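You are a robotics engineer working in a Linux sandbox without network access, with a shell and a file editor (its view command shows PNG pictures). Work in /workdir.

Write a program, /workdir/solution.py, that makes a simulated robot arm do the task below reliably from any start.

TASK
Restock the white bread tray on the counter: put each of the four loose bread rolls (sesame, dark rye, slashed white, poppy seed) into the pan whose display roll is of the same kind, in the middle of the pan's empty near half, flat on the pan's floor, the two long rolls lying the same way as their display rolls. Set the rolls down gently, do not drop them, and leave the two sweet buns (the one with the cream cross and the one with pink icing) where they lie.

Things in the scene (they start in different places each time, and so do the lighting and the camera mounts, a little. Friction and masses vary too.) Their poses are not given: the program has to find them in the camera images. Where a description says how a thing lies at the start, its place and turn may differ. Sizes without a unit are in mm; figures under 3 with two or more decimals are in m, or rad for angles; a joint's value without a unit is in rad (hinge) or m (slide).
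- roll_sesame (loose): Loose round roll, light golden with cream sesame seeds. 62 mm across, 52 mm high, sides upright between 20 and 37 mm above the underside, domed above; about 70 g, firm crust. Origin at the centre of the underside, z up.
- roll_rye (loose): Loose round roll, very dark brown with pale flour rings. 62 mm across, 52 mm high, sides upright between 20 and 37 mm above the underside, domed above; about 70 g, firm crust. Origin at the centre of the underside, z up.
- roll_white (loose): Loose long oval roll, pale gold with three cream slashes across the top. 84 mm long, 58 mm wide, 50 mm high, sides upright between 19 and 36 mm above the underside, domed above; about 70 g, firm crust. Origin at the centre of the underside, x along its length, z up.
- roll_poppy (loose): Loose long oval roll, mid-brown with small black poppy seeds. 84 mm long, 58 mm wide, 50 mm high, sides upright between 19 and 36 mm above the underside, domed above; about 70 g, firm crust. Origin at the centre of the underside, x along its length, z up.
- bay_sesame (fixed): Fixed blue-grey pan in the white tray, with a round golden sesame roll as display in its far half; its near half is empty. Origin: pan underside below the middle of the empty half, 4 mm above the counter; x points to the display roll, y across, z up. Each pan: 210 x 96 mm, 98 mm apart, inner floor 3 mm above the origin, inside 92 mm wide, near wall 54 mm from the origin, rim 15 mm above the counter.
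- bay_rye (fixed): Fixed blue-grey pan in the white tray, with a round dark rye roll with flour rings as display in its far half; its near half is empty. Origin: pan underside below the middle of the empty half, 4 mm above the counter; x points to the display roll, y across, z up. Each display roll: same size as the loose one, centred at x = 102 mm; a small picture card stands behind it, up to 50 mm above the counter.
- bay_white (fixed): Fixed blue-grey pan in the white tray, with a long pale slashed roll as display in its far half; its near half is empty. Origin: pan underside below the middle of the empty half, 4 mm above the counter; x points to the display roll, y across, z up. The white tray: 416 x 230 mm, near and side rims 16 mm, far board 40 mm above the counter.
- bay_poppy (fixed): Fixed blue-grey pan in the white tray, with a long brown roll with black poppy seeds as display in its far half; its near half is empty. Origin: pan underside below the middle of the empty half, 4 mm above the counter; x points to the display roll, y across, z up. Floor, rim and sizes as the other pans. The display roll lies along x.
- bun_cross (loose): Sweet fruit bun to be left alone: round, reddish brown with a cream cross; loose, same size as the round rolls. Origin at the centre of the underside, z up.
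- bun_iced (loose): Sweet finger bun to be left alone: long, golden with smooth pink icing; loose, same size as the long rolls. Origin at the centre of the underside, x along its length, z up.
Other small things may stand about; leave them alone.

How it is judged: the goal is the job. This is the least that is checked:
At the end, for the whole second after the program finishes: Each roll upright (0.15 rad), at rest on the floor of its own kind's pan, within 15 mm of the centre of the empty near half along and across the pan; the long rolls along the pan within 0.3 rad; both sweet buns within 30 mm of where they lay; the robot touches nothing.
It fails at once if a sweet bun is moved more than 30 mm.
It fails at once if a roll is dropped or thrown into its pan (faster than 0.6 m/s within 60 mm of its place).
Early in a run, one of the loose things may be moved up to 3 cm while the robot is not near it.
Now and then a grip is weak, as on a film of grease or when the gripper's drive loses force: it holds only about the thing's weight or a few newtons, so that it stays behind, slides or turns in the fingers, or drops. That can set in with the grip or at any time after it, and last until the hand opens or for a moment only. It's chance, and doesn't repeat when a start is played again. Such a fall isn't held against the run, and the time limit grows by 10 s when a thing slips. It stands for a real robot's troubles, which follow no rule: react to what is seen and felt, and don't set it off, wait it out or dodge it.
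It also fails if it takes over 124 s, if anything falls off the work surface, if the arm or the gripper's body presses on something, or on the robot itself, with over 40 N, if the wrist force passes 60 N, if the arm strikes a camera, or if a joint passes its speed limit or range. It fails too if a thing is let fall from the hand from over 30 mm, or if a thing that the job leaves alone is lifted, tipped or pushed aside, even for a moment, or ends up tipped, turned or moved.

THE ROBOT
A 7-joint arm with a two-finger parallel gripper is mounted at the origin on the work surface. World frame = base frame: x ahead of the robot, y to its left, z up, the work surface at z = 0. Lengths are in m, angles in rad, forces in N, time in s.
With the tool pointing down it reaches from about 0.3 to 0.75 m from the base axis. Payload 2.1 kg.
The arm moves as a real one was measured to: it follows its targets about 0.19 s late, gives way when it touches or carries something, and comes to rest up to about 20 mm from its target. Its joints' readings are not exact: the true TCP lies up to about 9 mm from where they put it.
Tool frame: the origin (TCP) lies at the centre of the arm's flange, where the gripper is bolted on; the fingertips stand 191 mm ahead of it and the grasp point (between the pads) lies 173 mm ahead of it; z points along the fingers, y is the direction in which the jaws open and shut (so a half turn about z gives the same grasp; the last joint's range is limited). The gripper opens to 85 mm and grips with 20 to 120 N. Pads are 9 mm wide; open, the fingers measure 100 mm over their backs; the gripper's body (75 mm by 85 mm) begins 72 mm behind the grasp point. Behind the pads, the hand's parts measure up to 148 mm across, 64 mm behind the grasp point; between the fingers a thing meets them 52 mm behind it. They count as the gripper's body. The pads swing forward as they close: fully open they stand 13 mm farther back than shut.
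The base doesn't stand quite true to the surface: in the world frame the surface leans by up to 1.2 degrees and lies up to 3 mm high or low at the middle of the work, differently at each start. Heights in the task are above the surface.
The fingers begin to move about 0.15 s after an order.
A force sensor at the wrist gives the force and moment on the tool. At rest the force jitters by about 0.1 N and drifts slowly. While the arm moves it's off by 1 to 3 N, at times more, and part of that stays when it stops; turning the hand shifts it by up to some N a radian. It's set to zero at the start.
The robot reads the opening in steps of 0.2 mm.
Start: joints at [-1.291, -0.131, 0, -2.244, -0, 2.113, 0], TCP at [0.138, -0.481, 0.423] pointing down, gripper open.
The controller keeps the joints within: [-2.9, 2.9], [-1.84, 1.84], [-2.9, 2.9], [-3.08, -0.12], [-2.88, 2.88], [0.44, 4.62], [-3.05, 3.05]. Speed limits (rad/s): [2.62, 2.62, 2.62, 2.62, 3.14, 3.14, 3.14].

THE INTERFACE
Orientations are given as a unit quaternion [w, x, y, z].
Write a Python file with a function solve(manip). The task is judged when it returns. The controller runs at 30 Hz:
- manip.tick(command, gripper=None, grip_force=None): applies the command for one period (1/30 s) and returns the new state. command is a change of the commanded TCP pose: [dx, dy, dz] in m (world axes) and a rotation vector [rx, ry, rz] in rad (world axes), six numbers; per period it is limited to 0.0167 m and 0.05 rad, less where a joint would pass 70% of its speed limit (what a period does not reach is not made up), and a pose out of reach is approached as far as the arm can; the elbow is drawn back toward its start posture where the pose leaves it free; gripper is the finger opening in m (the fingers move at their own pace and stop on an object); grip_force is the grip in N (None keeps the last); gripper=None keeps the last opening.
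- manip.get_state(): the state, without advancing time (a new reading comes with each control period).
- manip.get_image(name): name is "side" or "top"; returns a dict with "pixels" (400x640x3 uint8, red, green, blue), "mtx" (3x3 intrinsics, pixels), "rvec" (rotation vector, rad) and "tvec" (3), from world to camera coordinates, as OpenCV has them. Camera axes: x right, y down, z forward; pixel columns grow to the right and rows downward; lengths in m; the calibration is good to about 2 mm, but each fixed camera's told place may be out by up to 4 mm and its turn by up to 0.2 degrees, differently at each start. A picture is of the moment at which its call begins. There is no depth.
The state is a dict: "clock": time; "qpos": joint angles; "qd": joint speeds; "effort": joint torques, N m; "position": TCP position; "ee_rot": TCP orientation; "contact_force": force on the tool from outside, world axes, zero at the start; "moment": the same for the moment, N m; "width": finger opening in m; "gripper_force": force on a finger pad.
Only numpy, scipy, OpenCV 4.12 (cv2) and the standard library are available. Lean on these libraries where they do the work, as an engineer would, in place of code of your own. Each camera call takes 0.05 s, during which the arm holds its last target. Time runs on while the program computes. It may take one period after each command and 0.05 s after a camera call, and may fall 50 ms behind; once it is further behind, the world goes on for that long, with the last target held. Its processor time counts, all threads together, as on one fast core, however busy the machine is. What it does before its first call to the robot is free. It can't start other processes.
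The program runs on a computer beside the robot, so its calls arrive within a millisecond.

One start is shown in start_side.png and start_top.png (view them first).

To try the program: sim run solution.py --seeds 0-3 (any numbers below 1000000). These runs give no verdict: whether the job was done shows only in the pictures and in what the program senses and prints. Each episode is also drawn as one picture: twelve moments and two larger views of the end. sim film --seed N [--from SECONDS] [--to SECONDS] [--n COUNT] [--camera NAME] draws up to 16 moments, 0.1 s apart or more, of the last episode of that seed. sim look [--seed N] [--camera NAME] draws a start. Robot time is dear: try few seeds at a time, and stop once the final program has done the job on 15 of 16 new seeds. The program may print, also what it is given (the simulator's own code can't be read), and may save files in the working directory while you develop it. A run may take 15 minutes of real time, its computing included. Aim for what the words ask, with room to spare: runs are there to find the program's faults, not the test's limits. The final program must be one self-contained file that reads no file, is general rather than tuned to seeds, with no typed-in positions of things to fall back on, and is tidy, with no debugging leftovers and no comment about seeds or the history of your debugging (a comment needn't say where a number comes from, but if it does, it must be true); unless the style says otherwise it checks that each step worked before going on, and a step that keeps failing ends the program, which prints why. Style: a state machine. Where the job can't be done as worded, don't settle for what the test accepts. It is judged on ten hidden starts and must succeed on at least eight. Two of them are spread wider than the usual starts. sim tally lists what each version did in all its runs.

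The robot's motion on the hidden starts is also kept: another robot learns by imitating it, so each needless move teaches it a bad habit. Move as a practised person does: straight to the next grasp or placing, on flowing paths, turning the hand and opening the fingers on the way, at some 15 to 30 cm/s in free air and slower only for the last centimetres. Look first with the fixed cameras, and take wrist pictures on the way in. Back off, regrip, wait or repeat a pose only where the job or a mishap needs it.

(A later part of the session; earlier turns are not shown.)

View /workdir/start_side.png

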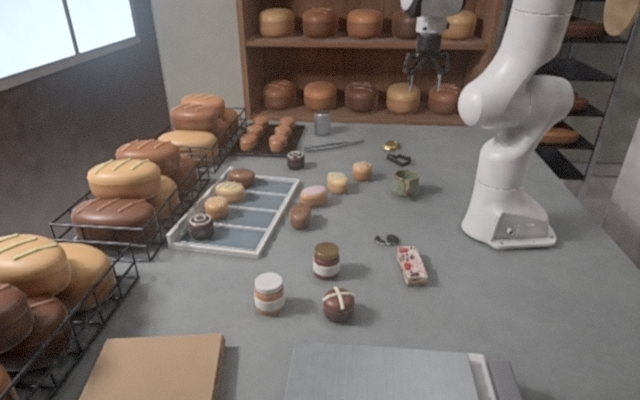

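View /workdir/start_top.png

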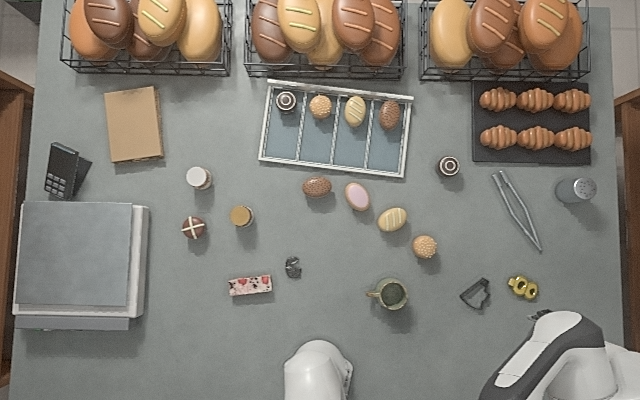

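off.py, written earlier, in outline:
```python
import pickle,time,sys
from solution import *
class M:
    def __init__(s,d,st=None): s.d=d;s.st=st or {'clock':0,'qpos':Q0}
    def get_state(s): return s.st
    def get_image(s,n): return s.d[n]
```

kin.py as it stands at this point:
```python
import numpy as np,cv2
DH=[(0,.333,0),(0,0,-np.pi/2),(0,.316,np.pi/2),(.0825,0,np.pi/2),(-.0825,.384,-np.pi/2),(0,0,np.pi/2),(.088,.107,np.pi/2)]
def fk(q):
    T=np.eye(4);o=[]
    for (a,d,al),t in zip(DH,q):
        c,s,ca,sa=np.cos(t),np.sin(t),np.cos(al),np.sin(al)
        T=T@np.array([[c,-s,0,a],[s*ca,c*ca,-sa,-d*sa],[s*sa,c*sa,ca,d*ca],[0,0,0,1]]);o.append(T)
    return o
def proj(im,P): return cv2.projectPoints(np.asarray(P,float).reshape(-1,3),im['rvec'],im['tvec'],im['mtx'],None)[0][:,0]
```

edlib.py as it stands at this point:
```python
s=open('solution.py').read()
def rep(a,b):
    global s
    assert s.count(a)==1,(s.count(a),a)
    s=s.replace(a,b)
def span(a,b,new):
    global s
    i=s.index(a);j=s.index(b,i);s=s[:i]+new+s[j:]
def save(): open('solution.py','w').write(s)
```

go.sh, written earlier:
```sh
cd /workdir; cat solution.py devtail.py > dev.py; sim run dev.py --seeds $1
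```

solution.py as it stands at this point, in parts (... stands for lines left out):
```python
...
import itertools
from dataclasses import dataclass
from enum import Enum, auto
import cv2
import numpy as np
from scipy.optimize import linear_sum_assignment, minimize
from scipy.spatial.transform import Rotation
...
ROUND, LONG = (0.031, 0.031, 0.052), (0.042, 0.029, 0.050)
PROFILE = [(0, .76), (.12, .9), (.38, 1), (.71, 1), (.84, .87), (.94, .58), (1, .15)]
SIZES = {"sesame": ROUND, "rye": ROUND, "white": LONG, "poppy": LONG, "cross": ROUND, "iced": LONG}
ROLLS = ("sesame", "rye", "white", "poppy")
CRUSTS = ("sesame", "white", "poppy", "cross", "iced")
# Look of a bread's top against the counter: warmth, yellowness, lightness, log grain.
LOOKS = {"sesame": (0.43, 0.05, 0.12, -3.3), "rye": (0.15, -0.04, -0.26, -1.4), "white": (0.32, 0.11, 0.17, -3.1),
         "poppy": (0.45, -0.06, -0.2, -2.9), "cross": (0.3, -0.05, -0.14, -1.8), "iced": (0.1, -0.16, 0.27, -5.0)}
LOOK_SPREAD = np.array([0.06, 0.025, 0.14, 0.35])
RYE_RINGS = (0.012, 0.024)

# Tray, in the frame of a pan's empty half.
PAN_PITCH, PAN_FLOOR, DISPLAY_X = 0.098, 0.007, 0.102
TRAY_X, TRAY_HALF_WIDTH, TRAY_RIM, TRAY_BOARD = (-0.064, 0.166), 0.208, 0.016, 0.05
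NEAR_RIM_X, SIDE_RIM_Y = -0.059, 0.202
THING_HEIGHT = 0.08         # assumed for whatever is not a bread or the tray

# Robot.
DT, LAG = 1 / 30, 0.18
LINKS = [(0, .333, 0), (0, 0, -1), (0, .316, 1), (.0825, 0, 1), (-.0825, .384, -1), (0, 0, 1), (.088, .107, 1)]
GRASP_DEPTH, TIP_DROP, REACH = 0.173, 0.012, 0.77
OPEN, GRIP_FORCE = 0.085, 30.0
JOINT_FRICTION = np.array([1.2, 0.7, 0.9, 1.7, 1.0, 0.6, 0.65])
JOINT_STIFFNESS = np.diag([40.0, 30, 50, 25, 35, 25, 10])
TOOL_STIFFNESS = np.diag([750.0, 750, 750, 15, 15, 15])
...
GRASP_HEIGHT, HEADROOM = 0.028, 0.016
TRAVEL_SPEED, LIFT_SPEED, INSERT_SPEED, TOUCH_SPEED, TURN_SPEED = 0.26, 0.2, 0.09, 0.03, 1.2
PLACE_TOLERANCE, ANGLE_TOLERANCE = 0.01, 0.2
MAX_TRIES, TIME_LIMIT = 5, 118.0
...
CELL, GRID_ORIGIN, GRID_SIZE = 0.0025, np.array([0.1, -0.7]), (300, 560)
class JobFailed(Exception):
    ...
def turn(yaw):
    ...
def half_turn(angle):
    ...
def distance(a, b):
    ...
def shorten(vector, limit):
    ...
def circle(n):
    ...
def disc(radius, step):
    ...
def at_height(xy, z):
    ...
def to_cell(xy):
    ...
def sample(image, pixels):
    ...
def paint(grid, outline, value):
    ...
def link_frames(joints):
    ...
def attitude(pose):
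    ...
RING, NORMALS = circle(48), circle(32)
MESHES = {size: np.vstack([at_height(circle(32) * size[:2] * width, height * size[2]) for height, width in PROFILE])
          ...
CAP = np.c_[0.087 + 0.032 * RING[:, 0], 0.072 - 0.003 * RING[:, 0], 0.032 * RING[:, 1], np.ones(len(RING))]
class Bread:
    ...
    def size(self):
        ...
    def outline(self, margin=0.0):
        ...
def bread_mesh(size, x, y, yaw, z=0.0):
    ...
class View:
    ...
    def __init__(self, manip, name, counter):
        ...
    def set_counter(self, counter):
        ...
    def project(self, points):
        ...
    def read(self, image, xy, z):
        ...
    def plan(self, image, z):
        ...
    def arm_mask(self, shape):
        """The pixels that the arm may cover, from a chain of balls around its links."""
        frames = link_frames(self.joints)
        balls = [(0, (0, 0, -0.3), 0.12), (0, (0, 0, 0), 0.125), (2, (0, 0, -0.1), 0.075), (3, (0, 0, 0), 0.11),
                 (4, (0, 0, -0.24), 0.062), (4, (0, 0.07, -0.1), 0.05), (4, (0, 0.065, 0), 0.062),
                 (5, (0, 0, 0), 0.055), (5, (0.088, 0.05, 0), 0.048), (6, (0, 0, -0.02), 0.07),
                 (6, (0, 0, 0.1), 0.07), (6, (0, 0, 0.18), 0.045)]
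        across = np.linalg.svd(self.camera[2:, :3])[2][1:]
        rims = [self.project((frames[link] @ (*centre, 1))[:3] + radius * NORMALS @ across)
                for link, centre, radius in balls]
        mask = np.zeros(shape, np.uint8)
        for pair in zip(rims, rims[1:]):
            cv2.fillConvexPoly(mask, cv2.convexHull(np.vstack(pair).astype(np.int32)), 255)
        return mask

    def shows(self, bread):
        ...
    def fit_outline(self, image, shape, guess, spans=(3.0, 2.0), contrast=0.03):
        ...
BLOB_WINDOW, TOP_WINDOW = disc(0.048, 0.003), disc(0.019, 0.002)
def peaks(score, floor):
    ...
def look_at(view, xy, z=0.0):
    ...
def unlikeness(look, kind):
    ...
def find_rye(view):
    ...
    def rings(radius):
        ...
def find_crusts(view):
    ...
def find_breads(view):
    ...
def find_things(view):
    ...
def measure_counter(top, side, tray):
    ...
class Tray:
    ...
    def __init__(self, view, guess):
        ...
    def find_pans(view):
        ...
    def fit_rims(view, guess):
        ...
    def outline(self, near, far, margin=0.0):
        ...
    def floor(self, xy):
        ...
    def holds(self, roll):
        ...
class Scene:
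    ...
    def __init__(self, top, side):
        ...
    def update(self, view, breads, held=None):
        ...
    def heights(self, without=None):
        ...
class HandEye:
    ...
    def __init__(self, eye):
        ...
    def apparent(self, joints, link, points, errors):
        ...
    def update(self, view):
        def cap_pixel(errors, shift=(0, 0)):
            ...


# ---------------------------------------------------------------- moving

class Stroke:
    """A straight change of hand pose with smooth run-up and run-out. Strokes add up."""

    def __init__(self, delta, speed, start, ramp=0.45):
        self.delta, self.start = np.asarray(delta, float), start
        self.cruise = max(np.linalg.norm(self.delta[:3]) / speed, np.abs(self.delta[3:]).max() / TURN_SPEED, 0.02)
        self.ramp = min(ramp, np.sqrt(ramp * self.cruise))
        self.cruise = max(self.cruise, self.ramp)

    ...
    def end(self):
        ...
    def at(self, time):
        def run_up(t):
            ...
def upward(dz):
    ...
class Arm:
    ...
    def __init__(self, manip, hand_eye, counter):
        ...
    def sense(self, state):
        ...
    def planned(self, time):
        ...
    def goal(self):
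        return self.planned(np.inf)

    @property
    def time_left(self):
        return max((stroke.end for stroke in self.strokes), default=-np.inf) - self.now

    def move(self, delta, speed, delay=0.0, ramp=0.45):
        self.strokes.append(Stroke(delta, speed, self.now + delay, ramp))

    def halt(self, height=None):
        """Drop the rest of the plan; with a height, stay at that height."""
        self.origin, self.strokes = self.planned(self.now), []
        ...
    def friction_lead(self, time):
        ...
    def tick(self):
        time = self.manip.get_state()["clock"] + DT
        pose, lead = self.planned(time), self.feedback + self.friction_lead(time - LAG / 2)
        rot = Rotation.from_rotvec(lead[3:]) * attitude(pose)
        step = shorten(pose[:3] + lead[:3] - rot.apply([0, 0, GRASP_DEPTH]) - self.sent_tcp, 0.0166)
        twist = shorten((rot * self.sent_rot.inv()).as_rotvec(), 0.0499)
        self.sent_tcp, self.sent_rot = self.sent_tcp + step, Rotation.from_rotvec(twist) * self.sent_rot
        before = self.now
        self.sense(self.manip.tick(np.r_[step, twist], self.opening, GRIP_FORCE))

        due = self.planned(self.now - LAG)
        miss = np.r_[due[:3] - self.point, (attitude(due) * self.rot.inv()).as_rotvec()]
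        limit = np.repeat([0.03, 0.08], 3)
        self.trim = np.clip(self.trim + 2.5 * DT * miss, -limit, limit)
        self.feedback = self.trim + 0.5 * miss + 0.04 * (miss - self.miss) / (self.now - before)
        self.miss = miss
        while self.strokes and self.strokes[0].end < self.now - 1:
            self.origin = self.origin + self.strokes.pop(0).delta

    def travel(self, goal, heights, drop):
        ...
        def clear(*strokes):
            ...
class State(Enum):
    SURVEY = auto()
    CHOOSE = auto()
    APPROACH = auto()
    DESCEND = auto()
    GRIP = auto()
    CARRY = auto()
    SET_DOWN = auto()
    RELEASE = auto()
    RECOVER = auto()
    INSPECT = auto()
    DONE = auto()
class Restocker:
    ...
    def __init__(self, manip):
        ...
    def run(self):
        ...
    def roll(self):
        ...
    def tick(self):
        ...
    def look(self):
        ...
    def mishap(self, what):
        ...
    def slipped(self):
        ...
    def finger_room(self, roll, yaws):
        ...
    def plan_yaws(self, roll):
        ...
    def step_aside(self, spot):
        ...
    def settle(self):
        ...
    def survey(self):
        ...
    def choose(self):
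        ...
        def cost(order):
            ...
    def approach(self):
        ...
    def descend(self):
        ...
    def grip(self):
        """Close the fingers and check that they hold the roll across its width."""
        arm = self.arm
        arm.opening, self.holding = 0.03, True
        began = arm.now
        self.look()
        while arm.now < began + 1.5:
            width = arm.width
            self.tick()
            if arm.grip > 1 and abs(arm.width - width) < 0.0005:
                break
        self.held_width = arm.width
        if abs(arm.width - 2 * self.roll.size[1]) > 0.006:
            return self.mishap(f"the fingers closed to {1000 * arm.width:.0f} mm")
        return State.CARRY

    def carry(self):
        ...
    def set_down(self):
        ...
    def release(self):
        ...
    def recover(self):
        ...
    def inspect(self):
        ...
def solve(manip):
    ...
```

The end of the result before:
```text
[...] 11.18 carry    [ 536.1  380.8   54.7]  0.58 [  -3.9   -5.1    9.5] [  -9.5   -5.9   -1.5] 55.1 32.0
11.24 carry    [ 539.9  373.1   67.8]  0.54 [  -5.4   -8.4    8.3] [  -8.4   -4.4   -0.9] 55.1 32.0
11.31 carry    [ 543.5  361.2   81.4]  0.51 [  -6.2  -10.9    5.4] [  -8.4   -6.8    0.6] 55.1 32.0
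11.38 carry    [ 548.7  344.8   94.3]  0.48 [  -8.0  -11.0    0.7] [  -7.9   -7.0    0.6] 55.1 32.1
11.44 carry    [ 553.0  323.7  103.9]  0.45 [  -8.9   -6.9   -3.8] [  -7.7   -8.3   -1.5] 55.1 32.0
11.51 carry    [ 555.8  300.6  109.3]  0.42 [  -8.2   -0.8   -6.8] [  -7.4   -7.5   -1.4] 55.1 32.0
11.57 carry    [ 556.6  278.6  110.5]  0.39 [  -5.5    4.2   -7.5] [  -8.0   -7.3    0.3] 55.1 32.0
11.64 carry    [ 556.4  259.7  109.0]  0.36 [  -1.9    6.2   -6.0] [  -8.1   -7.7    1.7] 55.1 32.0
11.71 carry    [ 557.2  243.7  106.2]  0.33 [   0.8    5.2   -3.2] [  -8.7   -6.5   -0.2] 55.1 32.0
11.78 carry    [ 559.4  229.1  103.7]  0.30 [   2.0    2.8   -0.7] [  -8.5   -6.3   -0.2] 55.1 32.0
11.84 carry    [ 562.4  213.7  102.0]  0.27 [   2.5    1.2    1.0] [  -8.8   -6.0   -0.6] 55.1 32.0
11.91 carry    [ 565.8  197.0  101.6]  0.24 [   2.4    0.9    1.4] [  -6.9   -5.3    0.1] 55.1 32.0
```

```bash
cd /workdir; cat > sysid.py <<'E'
import pickle,sys
from solution import *
from scipy.optimize import least_squares
from scipy.signal import savgol_filter
np.set_printoptions(precision=4,suppress=True,linewidth=200)
D=[]
for r in sys.argv[1:]:
    L=pickle.load(open(f'runs/r{r}.pkl','rb'));T=L['tick'];s0=L['img'][0][1]
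    t=np.array([x[1]['clock'] for x in T]);C=np.array([x[2] for x in T])
    R=Rotation.from_quat([x[1]['ee_rot'] for x in T],scalar_first=True)
    p=np.array([.138,-.481,.423])*0+s0['position'];rs=Rotation.from_quat(s0['ee_rot'],scalar_first=True);U=[];UR=[]
    for c in C: p=p+c[:3];rs=Rotation.from_rotvec(c[3:])*rs;U.append(p+rs.apply([0,0,.173]))
    U=np.array(U);X=np.array([x[1]['position'] for x in T])+R.apply([0,0,.173])
    Q=np.array([x[1]['qpos'] for x in T]);QD=np.array([x[1]['qd'] for x in T]);J=[];Fm=[]
    for q in Q:
        f=link_frames(q);ax,o=f[:,:3,2],f[:,:3,3]
        fl,g=(np.c_[np.cross(ax,o[-1]+d*ax[-1]-o),ax].T for d in(0,.173))
        J.append(g);Fm.append((g@np.linalg.inv(JOINT_STIFFNESS+fl.T@TOOL_STIFFNESS@fl))[:3])
    J=np.array(J);V=np.einsum('nij,nj->ni',J,QD)[:,:3];A=np.gradient(V,t,axis=0)
    az=np.arctan2(X[:,1],X[:,0]);B=Rotation.from_euler('z',-az[:,None]).as_matrix()
    tt=np.arange(0,t[-1],.002);Uh=U[np.clip(np.searchsorted(t-DT,tt)-1,0,None)];Uh=cv2.blur(Uh,(1,17))
    ok=(np.linalg.norm(V,axis=1)>.02)&(t>.5)
    D.append((t[ok],tt,Uh,X[ok],V[ok],A[ok],B[ok],np.array(Fm)[ok],QD[ok]))
for d in(.02,.04,.06,.08,.1):
  for full in(0,1):
    Y=[];M=[]
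    for k,(t,tt,Uh,X,V,A,B,Fm,QD) in enumerate(D):
        e=np.array([np.interp(t-d,tt,Uh[:,i]) for i in range(3)]).T-X
        rot=lambda v:np.einsum('nij,nj->ni',B,v)
        blk=(lambda v:np.einsum('ij,nk->nijk',np.eye(3),rot(v)).reshape(len(t),3,9)) if full else (lambda v:rot(v)[:,:,None]*np.eye(3))
        off=np.zeros((len(t),3,3*len(D)));off[:,:,3*k:3*k+3]=B
        M.append(np.concatenate([blk(V),blk(A),B@Fm*np.tanh(QD/.01)[:,None],off],2));Y.append(rot(e))
    M=np.concatenate(M);Y=np.concatenate(Y);x=np.linalg.lstsq(M.reshape(-1,M.shape[2]),Y.ravel(),rcond=None)[0]
    n=9 if full else 3
    print(d,full,(Y-M@x).std(0)*1e3,'B',x[:n],'M',x[n:2*n],'f',x[2*n:2*n+7].round(2))
E
python3 sysid.py 0 1
python3 - <<'E'
import pickle,glob
from off import *
from kin import fk
O=[]
for f in ['data/pr_0.pkl','data/pr_1.pkl']:
    ims=pickle.load(open(f,'rb'))[1];he=None
    for n,s,sh in ims:
        if n=='top':
            v=View(M({n:sh},s),n,np.zeros(3));he=he or HandEye(v.eye);he.update(v)
            if s['clock']>4.5 and s['clock']<5:
                a=sh['pixels'][:,:,::-1].copy();cv2.drawContours(a,cv2.findContours(v.hidden,1,1)[0],-1,(0,0,255));O.append(a)
            if s['clock']>7 or 2.3<s['clock']<2.5:
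                a=sh['pixels'][:,:,::-1].copy();cv2.drawContours(a,cv2.findContours(v.hidden,1,1)[0],-1,(0,0,255));O.append(a)
cv2.imwrite('a.png',np.hstack(O[:3]))
E
```

View /workdir/a.png

```text
0.02 0 [4.4358 4.4581 5.035 ] B [0.1985 0.1552 0.1452] M [0.0168 0.0151 0.02  ] f [0.42 3.06 1.8  1.49 0.37 0.6  8.46]
0.02 1 [3.8692 4.3233 4.4792] B [ 0.1942 -0.0003 -0.0331  0.004   0.1585 -0.0028 -0.0134 -0.0046  0.1562] M [ 0.0182 -0.0014 -0.0027 -0.0005  0.0146 -0.0022 -0.0068  0.0015  0.0222] f [0.28 2.38 1.65 1.49 0.31 0.17 7.79]
0.04 0 [3.8263 3.6205 4.3057] B [0.1825 0.1403 0.1371] M [0.0143 0.0138 0.0179] f [0.19 2.87 1.5  1.52 0.39 0.62 7.  ]
0.04 1 [3.277  3.5407 3.7869] B [ 0.1786  0.     -0.0316  0.0039  0.1425 -0.0029 -0.0121 -0.0036  0.1473] M [ 0.0155 -0.0012 -0.0022 -0.0004  0.0134 -0.0013 -0.0061  0.0011  0.0199] f [0.13 2.23 1.39 1.5  0.33 0.2  6.47]
0.06 0 [3.3501 2.9259 3.6745] B [0.1657 0.1248 0.1279] M [0.0118 0.0123 0.0158] f [-0.04  2.69  1.23  1.55  0.41  0.64  5.71]
0.06 1 [2.8362 2.8812 3.1996] B [ 0.1623  0.0003 -0.0301  0.0037  0.1261 -0.0031 -0.011  -0.0026  0.1374] M [ 0.0127 -0.0011 -0.0017 -0.0004  0.012  -0.0006 -0.0053  0.0007  0.0174] f [-0.04  2.08  1.15  1.51  0.35  0.24  5.29]
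0.08 0 [3.0413 2.5149 3.2102] B [0.149  0.1096 0.1182] M [0.0092 0.0106 0.0137] f [-0.26  2.53  1.01  1.58  0.44  0.66  4.67]
0.08 1 [2.5806 2.4819 2.7865] B [ 0.1462  0.0004 -0.0288  0.0034  0.1102 -0.0034 -0.0102 -0.0017  0.1271] M [ 0.0099 -0.0009 -0.0011 -0.0005  0.0104  0.0001 -0.0045  0.0004  0.015 ] f [-0.21  1.93  0.94  1.53  0.37  0.27  4.34]
0.1 0 [2.8648 2.4351 2.913 ] B [0.1313 0.093  0.1067] M [0.0067 0.0086 0.0116] f [-0.43  2.38  0.87  1.62  0.45  0.67  3.98]
0.1 1 [2.4651 2.3913 2.5532] B [ 0.1289  0.0003 -0.0276  0.0031  0.0931 -0.0043 -0.0095 -0.001   0.1153] M [ 0.0071 -0.0008 -0.0005 -0.0006  0.0083  0.0005 -0.0036  0.0002  0.0126] f [-0.35  1.79  0.82  1.56  0.39  0.3   3.65]
```

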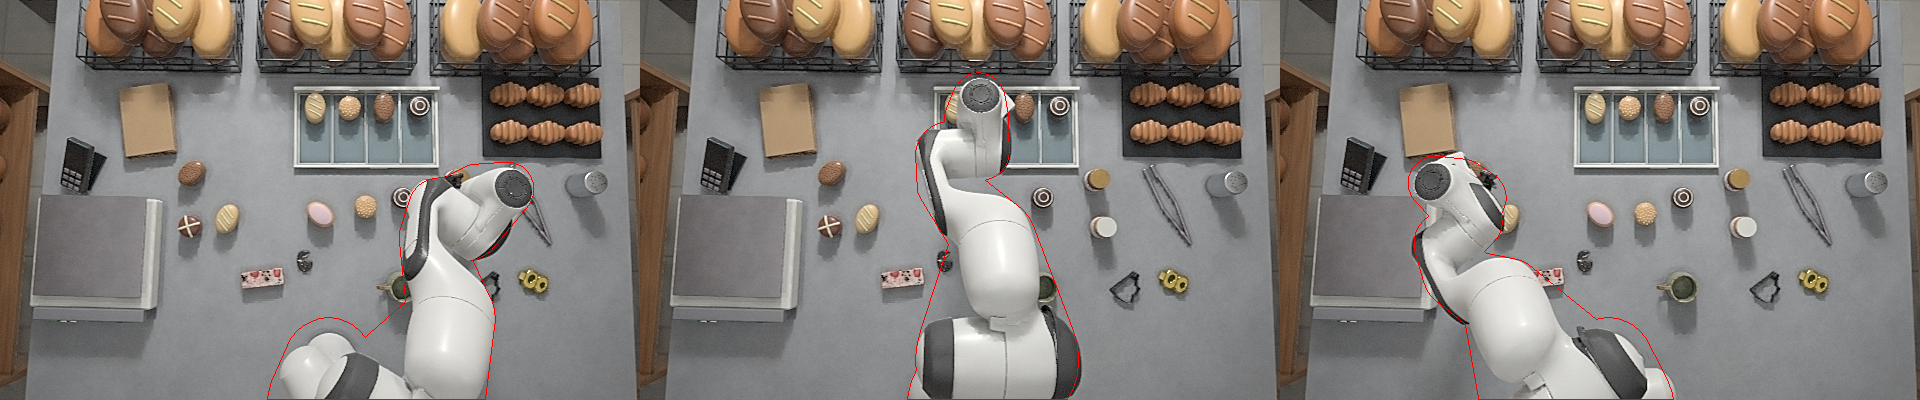

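```bash
cd /workdir; cat > tune.py <<'E'
import pickle
from solution import *
from scipy.optimize import least_squares,differential_evolution
np.set_printoptions(precision=4,suppress=True,linewidth=200)
h=1/240
def plant(u,m,b,tau,d,f):
    u=np.interp(np.arange(len(u))-d/h,np.arange(len(u)),u);x=w=u[0];v=0.;o=np.empty(len(u))
    for i,ui in enumerate(u.tolist()):
        w+=(ui-w)*h/(tau+h);v+=(w-x-b*v)/m*h;k=f/m*h
        v=v-k if v>k else v+k if v<-k else 0.
        x+=v*h;o[i]=x
    return o
L=pickle.load(open('runs/r1.pkl','rb'));T=L['tick'];s0=L['img'][0][1]
t=np.array([x[1]['clock'] for x in T]);R=Rotation.from_quat([x[1]['ee_rot'] for x in T],scalar_first=True)
p=s0['position'];rs=Rotation.from_quat(s0['ee_rot'],scalar_first=True);U=[]
for x in T: c=x[2];p=p+c[:3];rs=Rotation.from_rotvec(c[3:])*rs;U.append(p+rs.apply([0,0,.173]))
cyl=lambda X:np.c_[np.hypot(X[:,0],X[:,1]),.55*np.arctan2(X[:,1],X[:,0]),X[:,2]]
U=cyl(np.array(U));X=cyl(np.array([x[1]['position'] for x in T])+R.apply([0,0,.173]))
tt=np.arange(0,t[-1],h);Uh=U[np.clip(np.searchsorted(t-DT,tt)-1,0,None)];P=[]
for i in range(3):
    r=least_squares(lambda q:(np.interp(t,tt,plant(Uh[:,i],*q[:5]))-X[:,i]+q[5])*1e3,[.015,.09,.05,.04,.003,0],x_scale=[.01,.05,.05,.05,.003,.003],bounds=([.002,0,0,0,0,-1],1),loss='soft_l1',diff_step=1e-3)
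    print(i,r.x,r.fun.std());P.append(r.x[:5])
pickle.dump(P,open('plant.pkl','wb'))
def loop(pl,lag,kp,ki,kd,ff,ka,ramp,dist,speed):
    m,b,tau,d,f=pl;S=Stroke([dist,0,0,0,0],speed,.3,ramp);r=lambda t:S.at(t)[...,0]
    ts=np.arange(0,S.end+.8,DT);R=r(ts+DT);due=r(ts+DT-lag);acc=(r(ts+3*DT)-2*r(ts+DT)+r(ts-DT))/(2*DT)**2;vel=(r(ts+3*DT-lag/2)-r(ts+DT-lag/2))/(2*DT)
    buf=[0.]*(int(round(d/h))+1);x=w=v=fb=trim=e0=0.;E=[]
    for j in range(len(ts)):
        u=R[j]+fb+ff*f*np.tanh(vel[j]/.01)+ka*acc[j]
        for _ in range(8):
            buf.append(u);ui=buf.pop(0);w+=(ui-w)*h/(tau+h);v+=(w-x-b*v+.003*min(ts[j],1))/m*h;k=f/m*h
            v=v-k if v>k else v+k if v<-k else 0.;x+=v*h
        e=due[j]-x;trim+=ki*DT*e;fb=trim+kp*e+kd*(e-e0)/DT;e0=e;E.append(e)
    E=np.array(E);return np.abs(E).max()*1e3,np.sqrt(np.mean(E[ts>S.end+.1]**2))*1e3
def cost(g,ramp=.55,show=0):
    o=np.array([loop(pl,*g[:4],ff,g[4],ramp,*mv) for pl in P for mv in((.35,.26),(.07,.2)) for ff in(.5,1.3)])
    if show:print(g,ramp,o.T.round(1))
    return .3*o[:,0].mean()+o[:,1].mean()
cost([.18,.5,2.5,.04,0],.45,1)
r=differential_evolution(cost,[(.15,.26),(0,.8),(.8,4),(0,.12),(0,.015)],maxiter=15,popsize=8,seed=0,polish=False);cost(r.x,.55,1);cost(r.x,.45,1)
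E
OMP_NUM_THREADS=1 python3 tune.py
```

```text
0 [ 0.0141  0.1834  0.      0.05    0.0059 -0.0007] 3.1464231601814787
1 [ 0.0112  0.1074  0.      0.0833  0.0014 -0.0001] 1.571178860654185
2 [ 0.01    0.1132  0.0001  0.1165  0.0034 -0.0038] 3.355653583962721
[0.18, 0.5, 2.5, 0.04, 0] 0.45 [[8.1 5.9 6.3 4.  4.3 4.5 5.6 5.8 9.9 9.9 8.3 8.6]
 [6.7 5.4 3.2 2.6 1.7 2.2 1.9 2.  5.7 4.7 4.7 4. ]]
[0.2163 0.7886 3.641  0.1143 0.0002] 0.55 [[1.9 3.7 2.3 3.3 4.9 5.3 2.7 3.1 2.5 3.5 2.7 4. ]
 [1.  0.1 0.4 0.2 2.8 3.1 0.3 0.8 0.4 0.1 1.5 1.1]]
[0.2163 0.7886 3.641  0.1143 0.0002] 0.45 [[2.5 4.3 3.  3.6 5.9 6.3 2.8 3.5 3.4 4.5 3.9 5. ]
 [1.4 0.2 0.7 0.1 2.8 3.2 0.5 0.9 1.2 0.6 2.1 1.6]]
```

```bash
cd /workdir; cat > ed.py <<'E'
from edlib import *
rep('DT, LAG = 1 / 30, 0.18','DT, LAG = 1 / 30, 0.21')
s_=0
rep('start, ramp=0.45)','start, ramp=0.55)')
rep('delay=0.0, ramp=0.45)','delay=0.0, ramp=0.55)')
span('        limit = np.repeat([0.03, 0.08], 3)','        self.miss = miss','''        self.trim = np.clip(self.trim + GAIN_I * DT * miss, -TRIM_LIMIT, TRIM_LIMIT)
        self.feedback = self.trim + GAIN_P * miss + GAIN_D * (miss - self.miss) / (self.now - before)
''')
rep('# Motion.','''# Feedback on the hand's position and on its rotation.
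GAIN_P, GAIN_I, GAIN_D, TRIM_LIMIT = np.repeat([[0.55, 0.4], [3.0, 2.5], [0.08, 0.03], [0.03, 0.08]], 3, axis=1)

# Motion.''')
rep('(5, (0, 0, 0), 0.055), (5, (0.088, 0.05, 0), 0.048), (6, (0, 0, -0.02), 0.07),','(5, (0, 0, 0), 0.063), (5, (0.088, 0.05, 0), 0.048), (6, (0.012, -0.012, -0.02), 0.072),')
rep('abs(arm.width - 2 * self.roll.size[1]) > 0.006','abs(arm.width + CRUST_GIVE - 2 * self.roll.size[1]) > 0.0045')
rep('RYE_RINGS = (0.012, 0.024)','RYE_RINGS = (0.012, 0.024)\nCRUST_GIVE = 0.0025         # a gripped roll reads this much narrower than it is')
import edlib; edlib.save()
E
python3 ed.py; bash go.sh 2-7
cat > ana.py <<'E'
import pickle,sys
from solution import *
np.set_printoptions(precision=1,suppress=True,linewidth=200)
A=[];Y=[]
for r in sys.argv[1:]:
    L=pickle.load(open(f'runs/r{r}.pkl','rb'));T=L['tick'];t=np.array([x[1]['clock'] for x in T]);ev=L['ev']
    at=lambda c:T[min(np.searchsorted(t,c),len(T)-1)]
    b0=ev[1][3];mv=set()
    for i,e in enumerate(ev[1:],1):
        for k,b in e[3].items():
            if k in b0 and k not in mv and k not in [x[2] for x in ev[:i+1] if x[1]=='release'] and distance(b[0],b0[k][0])>.005: mv.add(k);print(r,'MOVED',k,(b[0]-b0[k][0])*1e3,'seen',b[2])
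    for i,e in enumerate(ev):
        if e[1]=='release' and ev[i-3][1]=='grip':
            k=e[2];g=at(ev[i-2][0]+.1);p=at(e[0]+.15);dm=[x for x in T if x[0]=='descend' and ev[i-4][0]<=x[1]['clock']<=ev[i-3][0] and x[4][2]<.066]
            fin=[x[3][k] for x in ev[i+1:] if x[3][k][2]>e[0]+.5]
            if not fin: continue
            err=(fin[0][0]-p[4][:2]);yw=p[6][3]
            print(r,'%-6s'%k,'descmiss %.1f'%(1e3*max([distance(x[5],(0,0)) for x in dm]+[0])),'grasp',(g[4][:2]-ev[i-3][3][k][0])*1e3,'z %.1f w %.1f'%(g[4][2]*1e3,g[1]['width']*1e3),'place',(p[4][:2]-L['tray'][2][k])*1e3,'dz %.1f'%((p[4][2]-g[4][2]-.007)*1e3),'roll-hand',err*1e3,'yaws %.2f %.2f'%(g[6][3],yw))
            az=np.arctan2(p[4][1],p[4][0]);ag=np.arctan2(g[4][1],g[4][0])
            Rp,Rg=turn(yw).T,turn(g[6][3]).T
            inh=(Rg@(ev[i-3][3][k][0]-g[4][:2]))[0]
            A+= [np.r_[(Rp@turn(az))[1],Rp[1]*(k!='rye')],np.r_[(Rp@turn(az))[0]-(Rg@turn(ag))[0],(Rp[0]-Rg[0])*(k!='rye')]];Y+=[(Rp@err)[1],(Rp@err)[0]-inh]
A=np.array(A);Y=np.array(Y);x=np.linalg.lstsq(A,Y,rcond=None)[0];print('hand radial,lateral; vision x,y',x*1e3,'res',(Y-A@x).reshape(-1,2).std(0)*1e3,Y.reshape(-1,2).mean(0)*1e3)
E
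```

```text
seed 2: ran (29.82 s, 0.12 s of it while the program computed)
  peaks (forces smoothed over 0.04 s; joint_speed as a share of its limit): {'wrist_N': 10.29, 'joint_speed': 0.43}
  printed:
    All four rolls lie in their pans.
    end errors {'sesame': ([2.9, 3.9], ''), 'rye': ([3.8, 3.8], ''), 'white': ([-3.7, 0.8], 0.0), 'poppy': ([-0.1, 3.2], 0.01)}
    buns moved {'cross': 0.0, 'iced': 0.2}
    log 5
seed 3: ran (29.4 s, 0.08 s of it while the program computed)
  peaks (forces smoothed over 0.04 s; joint_speed as a share of its limit): {'wrist_N': 12.55, 'joint_speed': 0.4}
  printed:
    All four rolls lie in their pans.
    end errors {'sesame': ([2.0, -2.1], ''), 'rye': ([2.3, 4.3], ''), 'white': ([0.5, 5.7], -0.01), 'poppy': ([5.4, 4.2], -0.02)}
    buns moved {'cross': 0.1, 'iced': 0.1}
    log 2
seed 4: ran (29.54 s, 0.11 s of it while the program computed)
  peaks (forces smoothed over 0.04 s; joint_speed as a share of its limit): {'wrist_N': 11.13, 'joint_speed': 0.48}
  printed:
    All four rolls lie in their pans.
    end errors {'sesame': ([5.4, 4.2], ''), 'rye': ([3.7, 5.5], ''), 'white': ([2.7, -0.0], 0.02), 'poppy': ([-1.6, 1.8], 0.02)}
    buns moved {'cross': 0.0, 'iced': 0.0}
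    log 3
seed 5: ran (31.15 s, 0.13 s of it while the program computed)
  peaks (forces smoothed over 0.04 s; joint_speed as a share of its limit): {'wrist_N': 11.16, 'joint_speed': 0.49}
  printed:
    All four rolls lie in their pans.
    end errors {'sesame': ([2.7, 3.9], ''), 'rye': ([3.6, 3.8], ''), 'white': ([-1.3, 0.2], -0.05), 'poppy': ([-2.8, 1.4], -0.02)}
    buns moved {'cross': 0.1, 'iced': 1.2}
    log 4
seed 6: ran (29.6 s, 0.22 s of it while the program computed)
  peaks (forces smoothed over 0.04 s; joint_speed as a share of its limit): {'wrist_N': 9.63, 'joint_speed': 0.36}
  printed:
    All four rolls lie in their pans.
    end errors {'sesame': ([5.8, 4.2], ''), 'rye': ([1.8, 3.9], ''), 'white': ([1.9, 0.5], 0.03), 'poppy': ([3.1, 4.8], 0.07)}
    buns moved {'cross': 0.1, 'iced': 0.1}
    log 6
seed 7: ran (42.65 s, 0.1 s of it while the program computed)
  peaks (forces smoothed over 0.04 s; joint_speed as a share of its limit): {'wrist_N': 11.96, 'joint_speed': 0.33}
  printed:
    24.4 s, poppy roll: the fingers met something on the way down
    29.9 s, poppy roll: the fingers closed to 85 mm
    All four rolls lie in their pans.
    end errors {'sesame': ([6.1, 4.8], ''), 'rye': ([2.7, 4.0], ''), 'white': ([0.8, -2.1], 0.0), 'poppy': ([3.1, 4.3], 0.01)}
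    buns moved {'cross': 0.3, 'iced': 0.1}
    log 7
seed 2 drawn, picture: /workdir/pics/film_37_2.png
seed 3 drawn, picture: /workdir/pics/film_37_3.png
seed 4 drawn, picture: /workdir/pics/film_37_4.png
seed 5 drawn, picture: /workdir/pics/film_37_5.png
seed 6 drawn, picture: /workdir/pics/film_37_6.png
seed 7 drawn, picture: /workdir/pics/film_37_7.png
6 run
```

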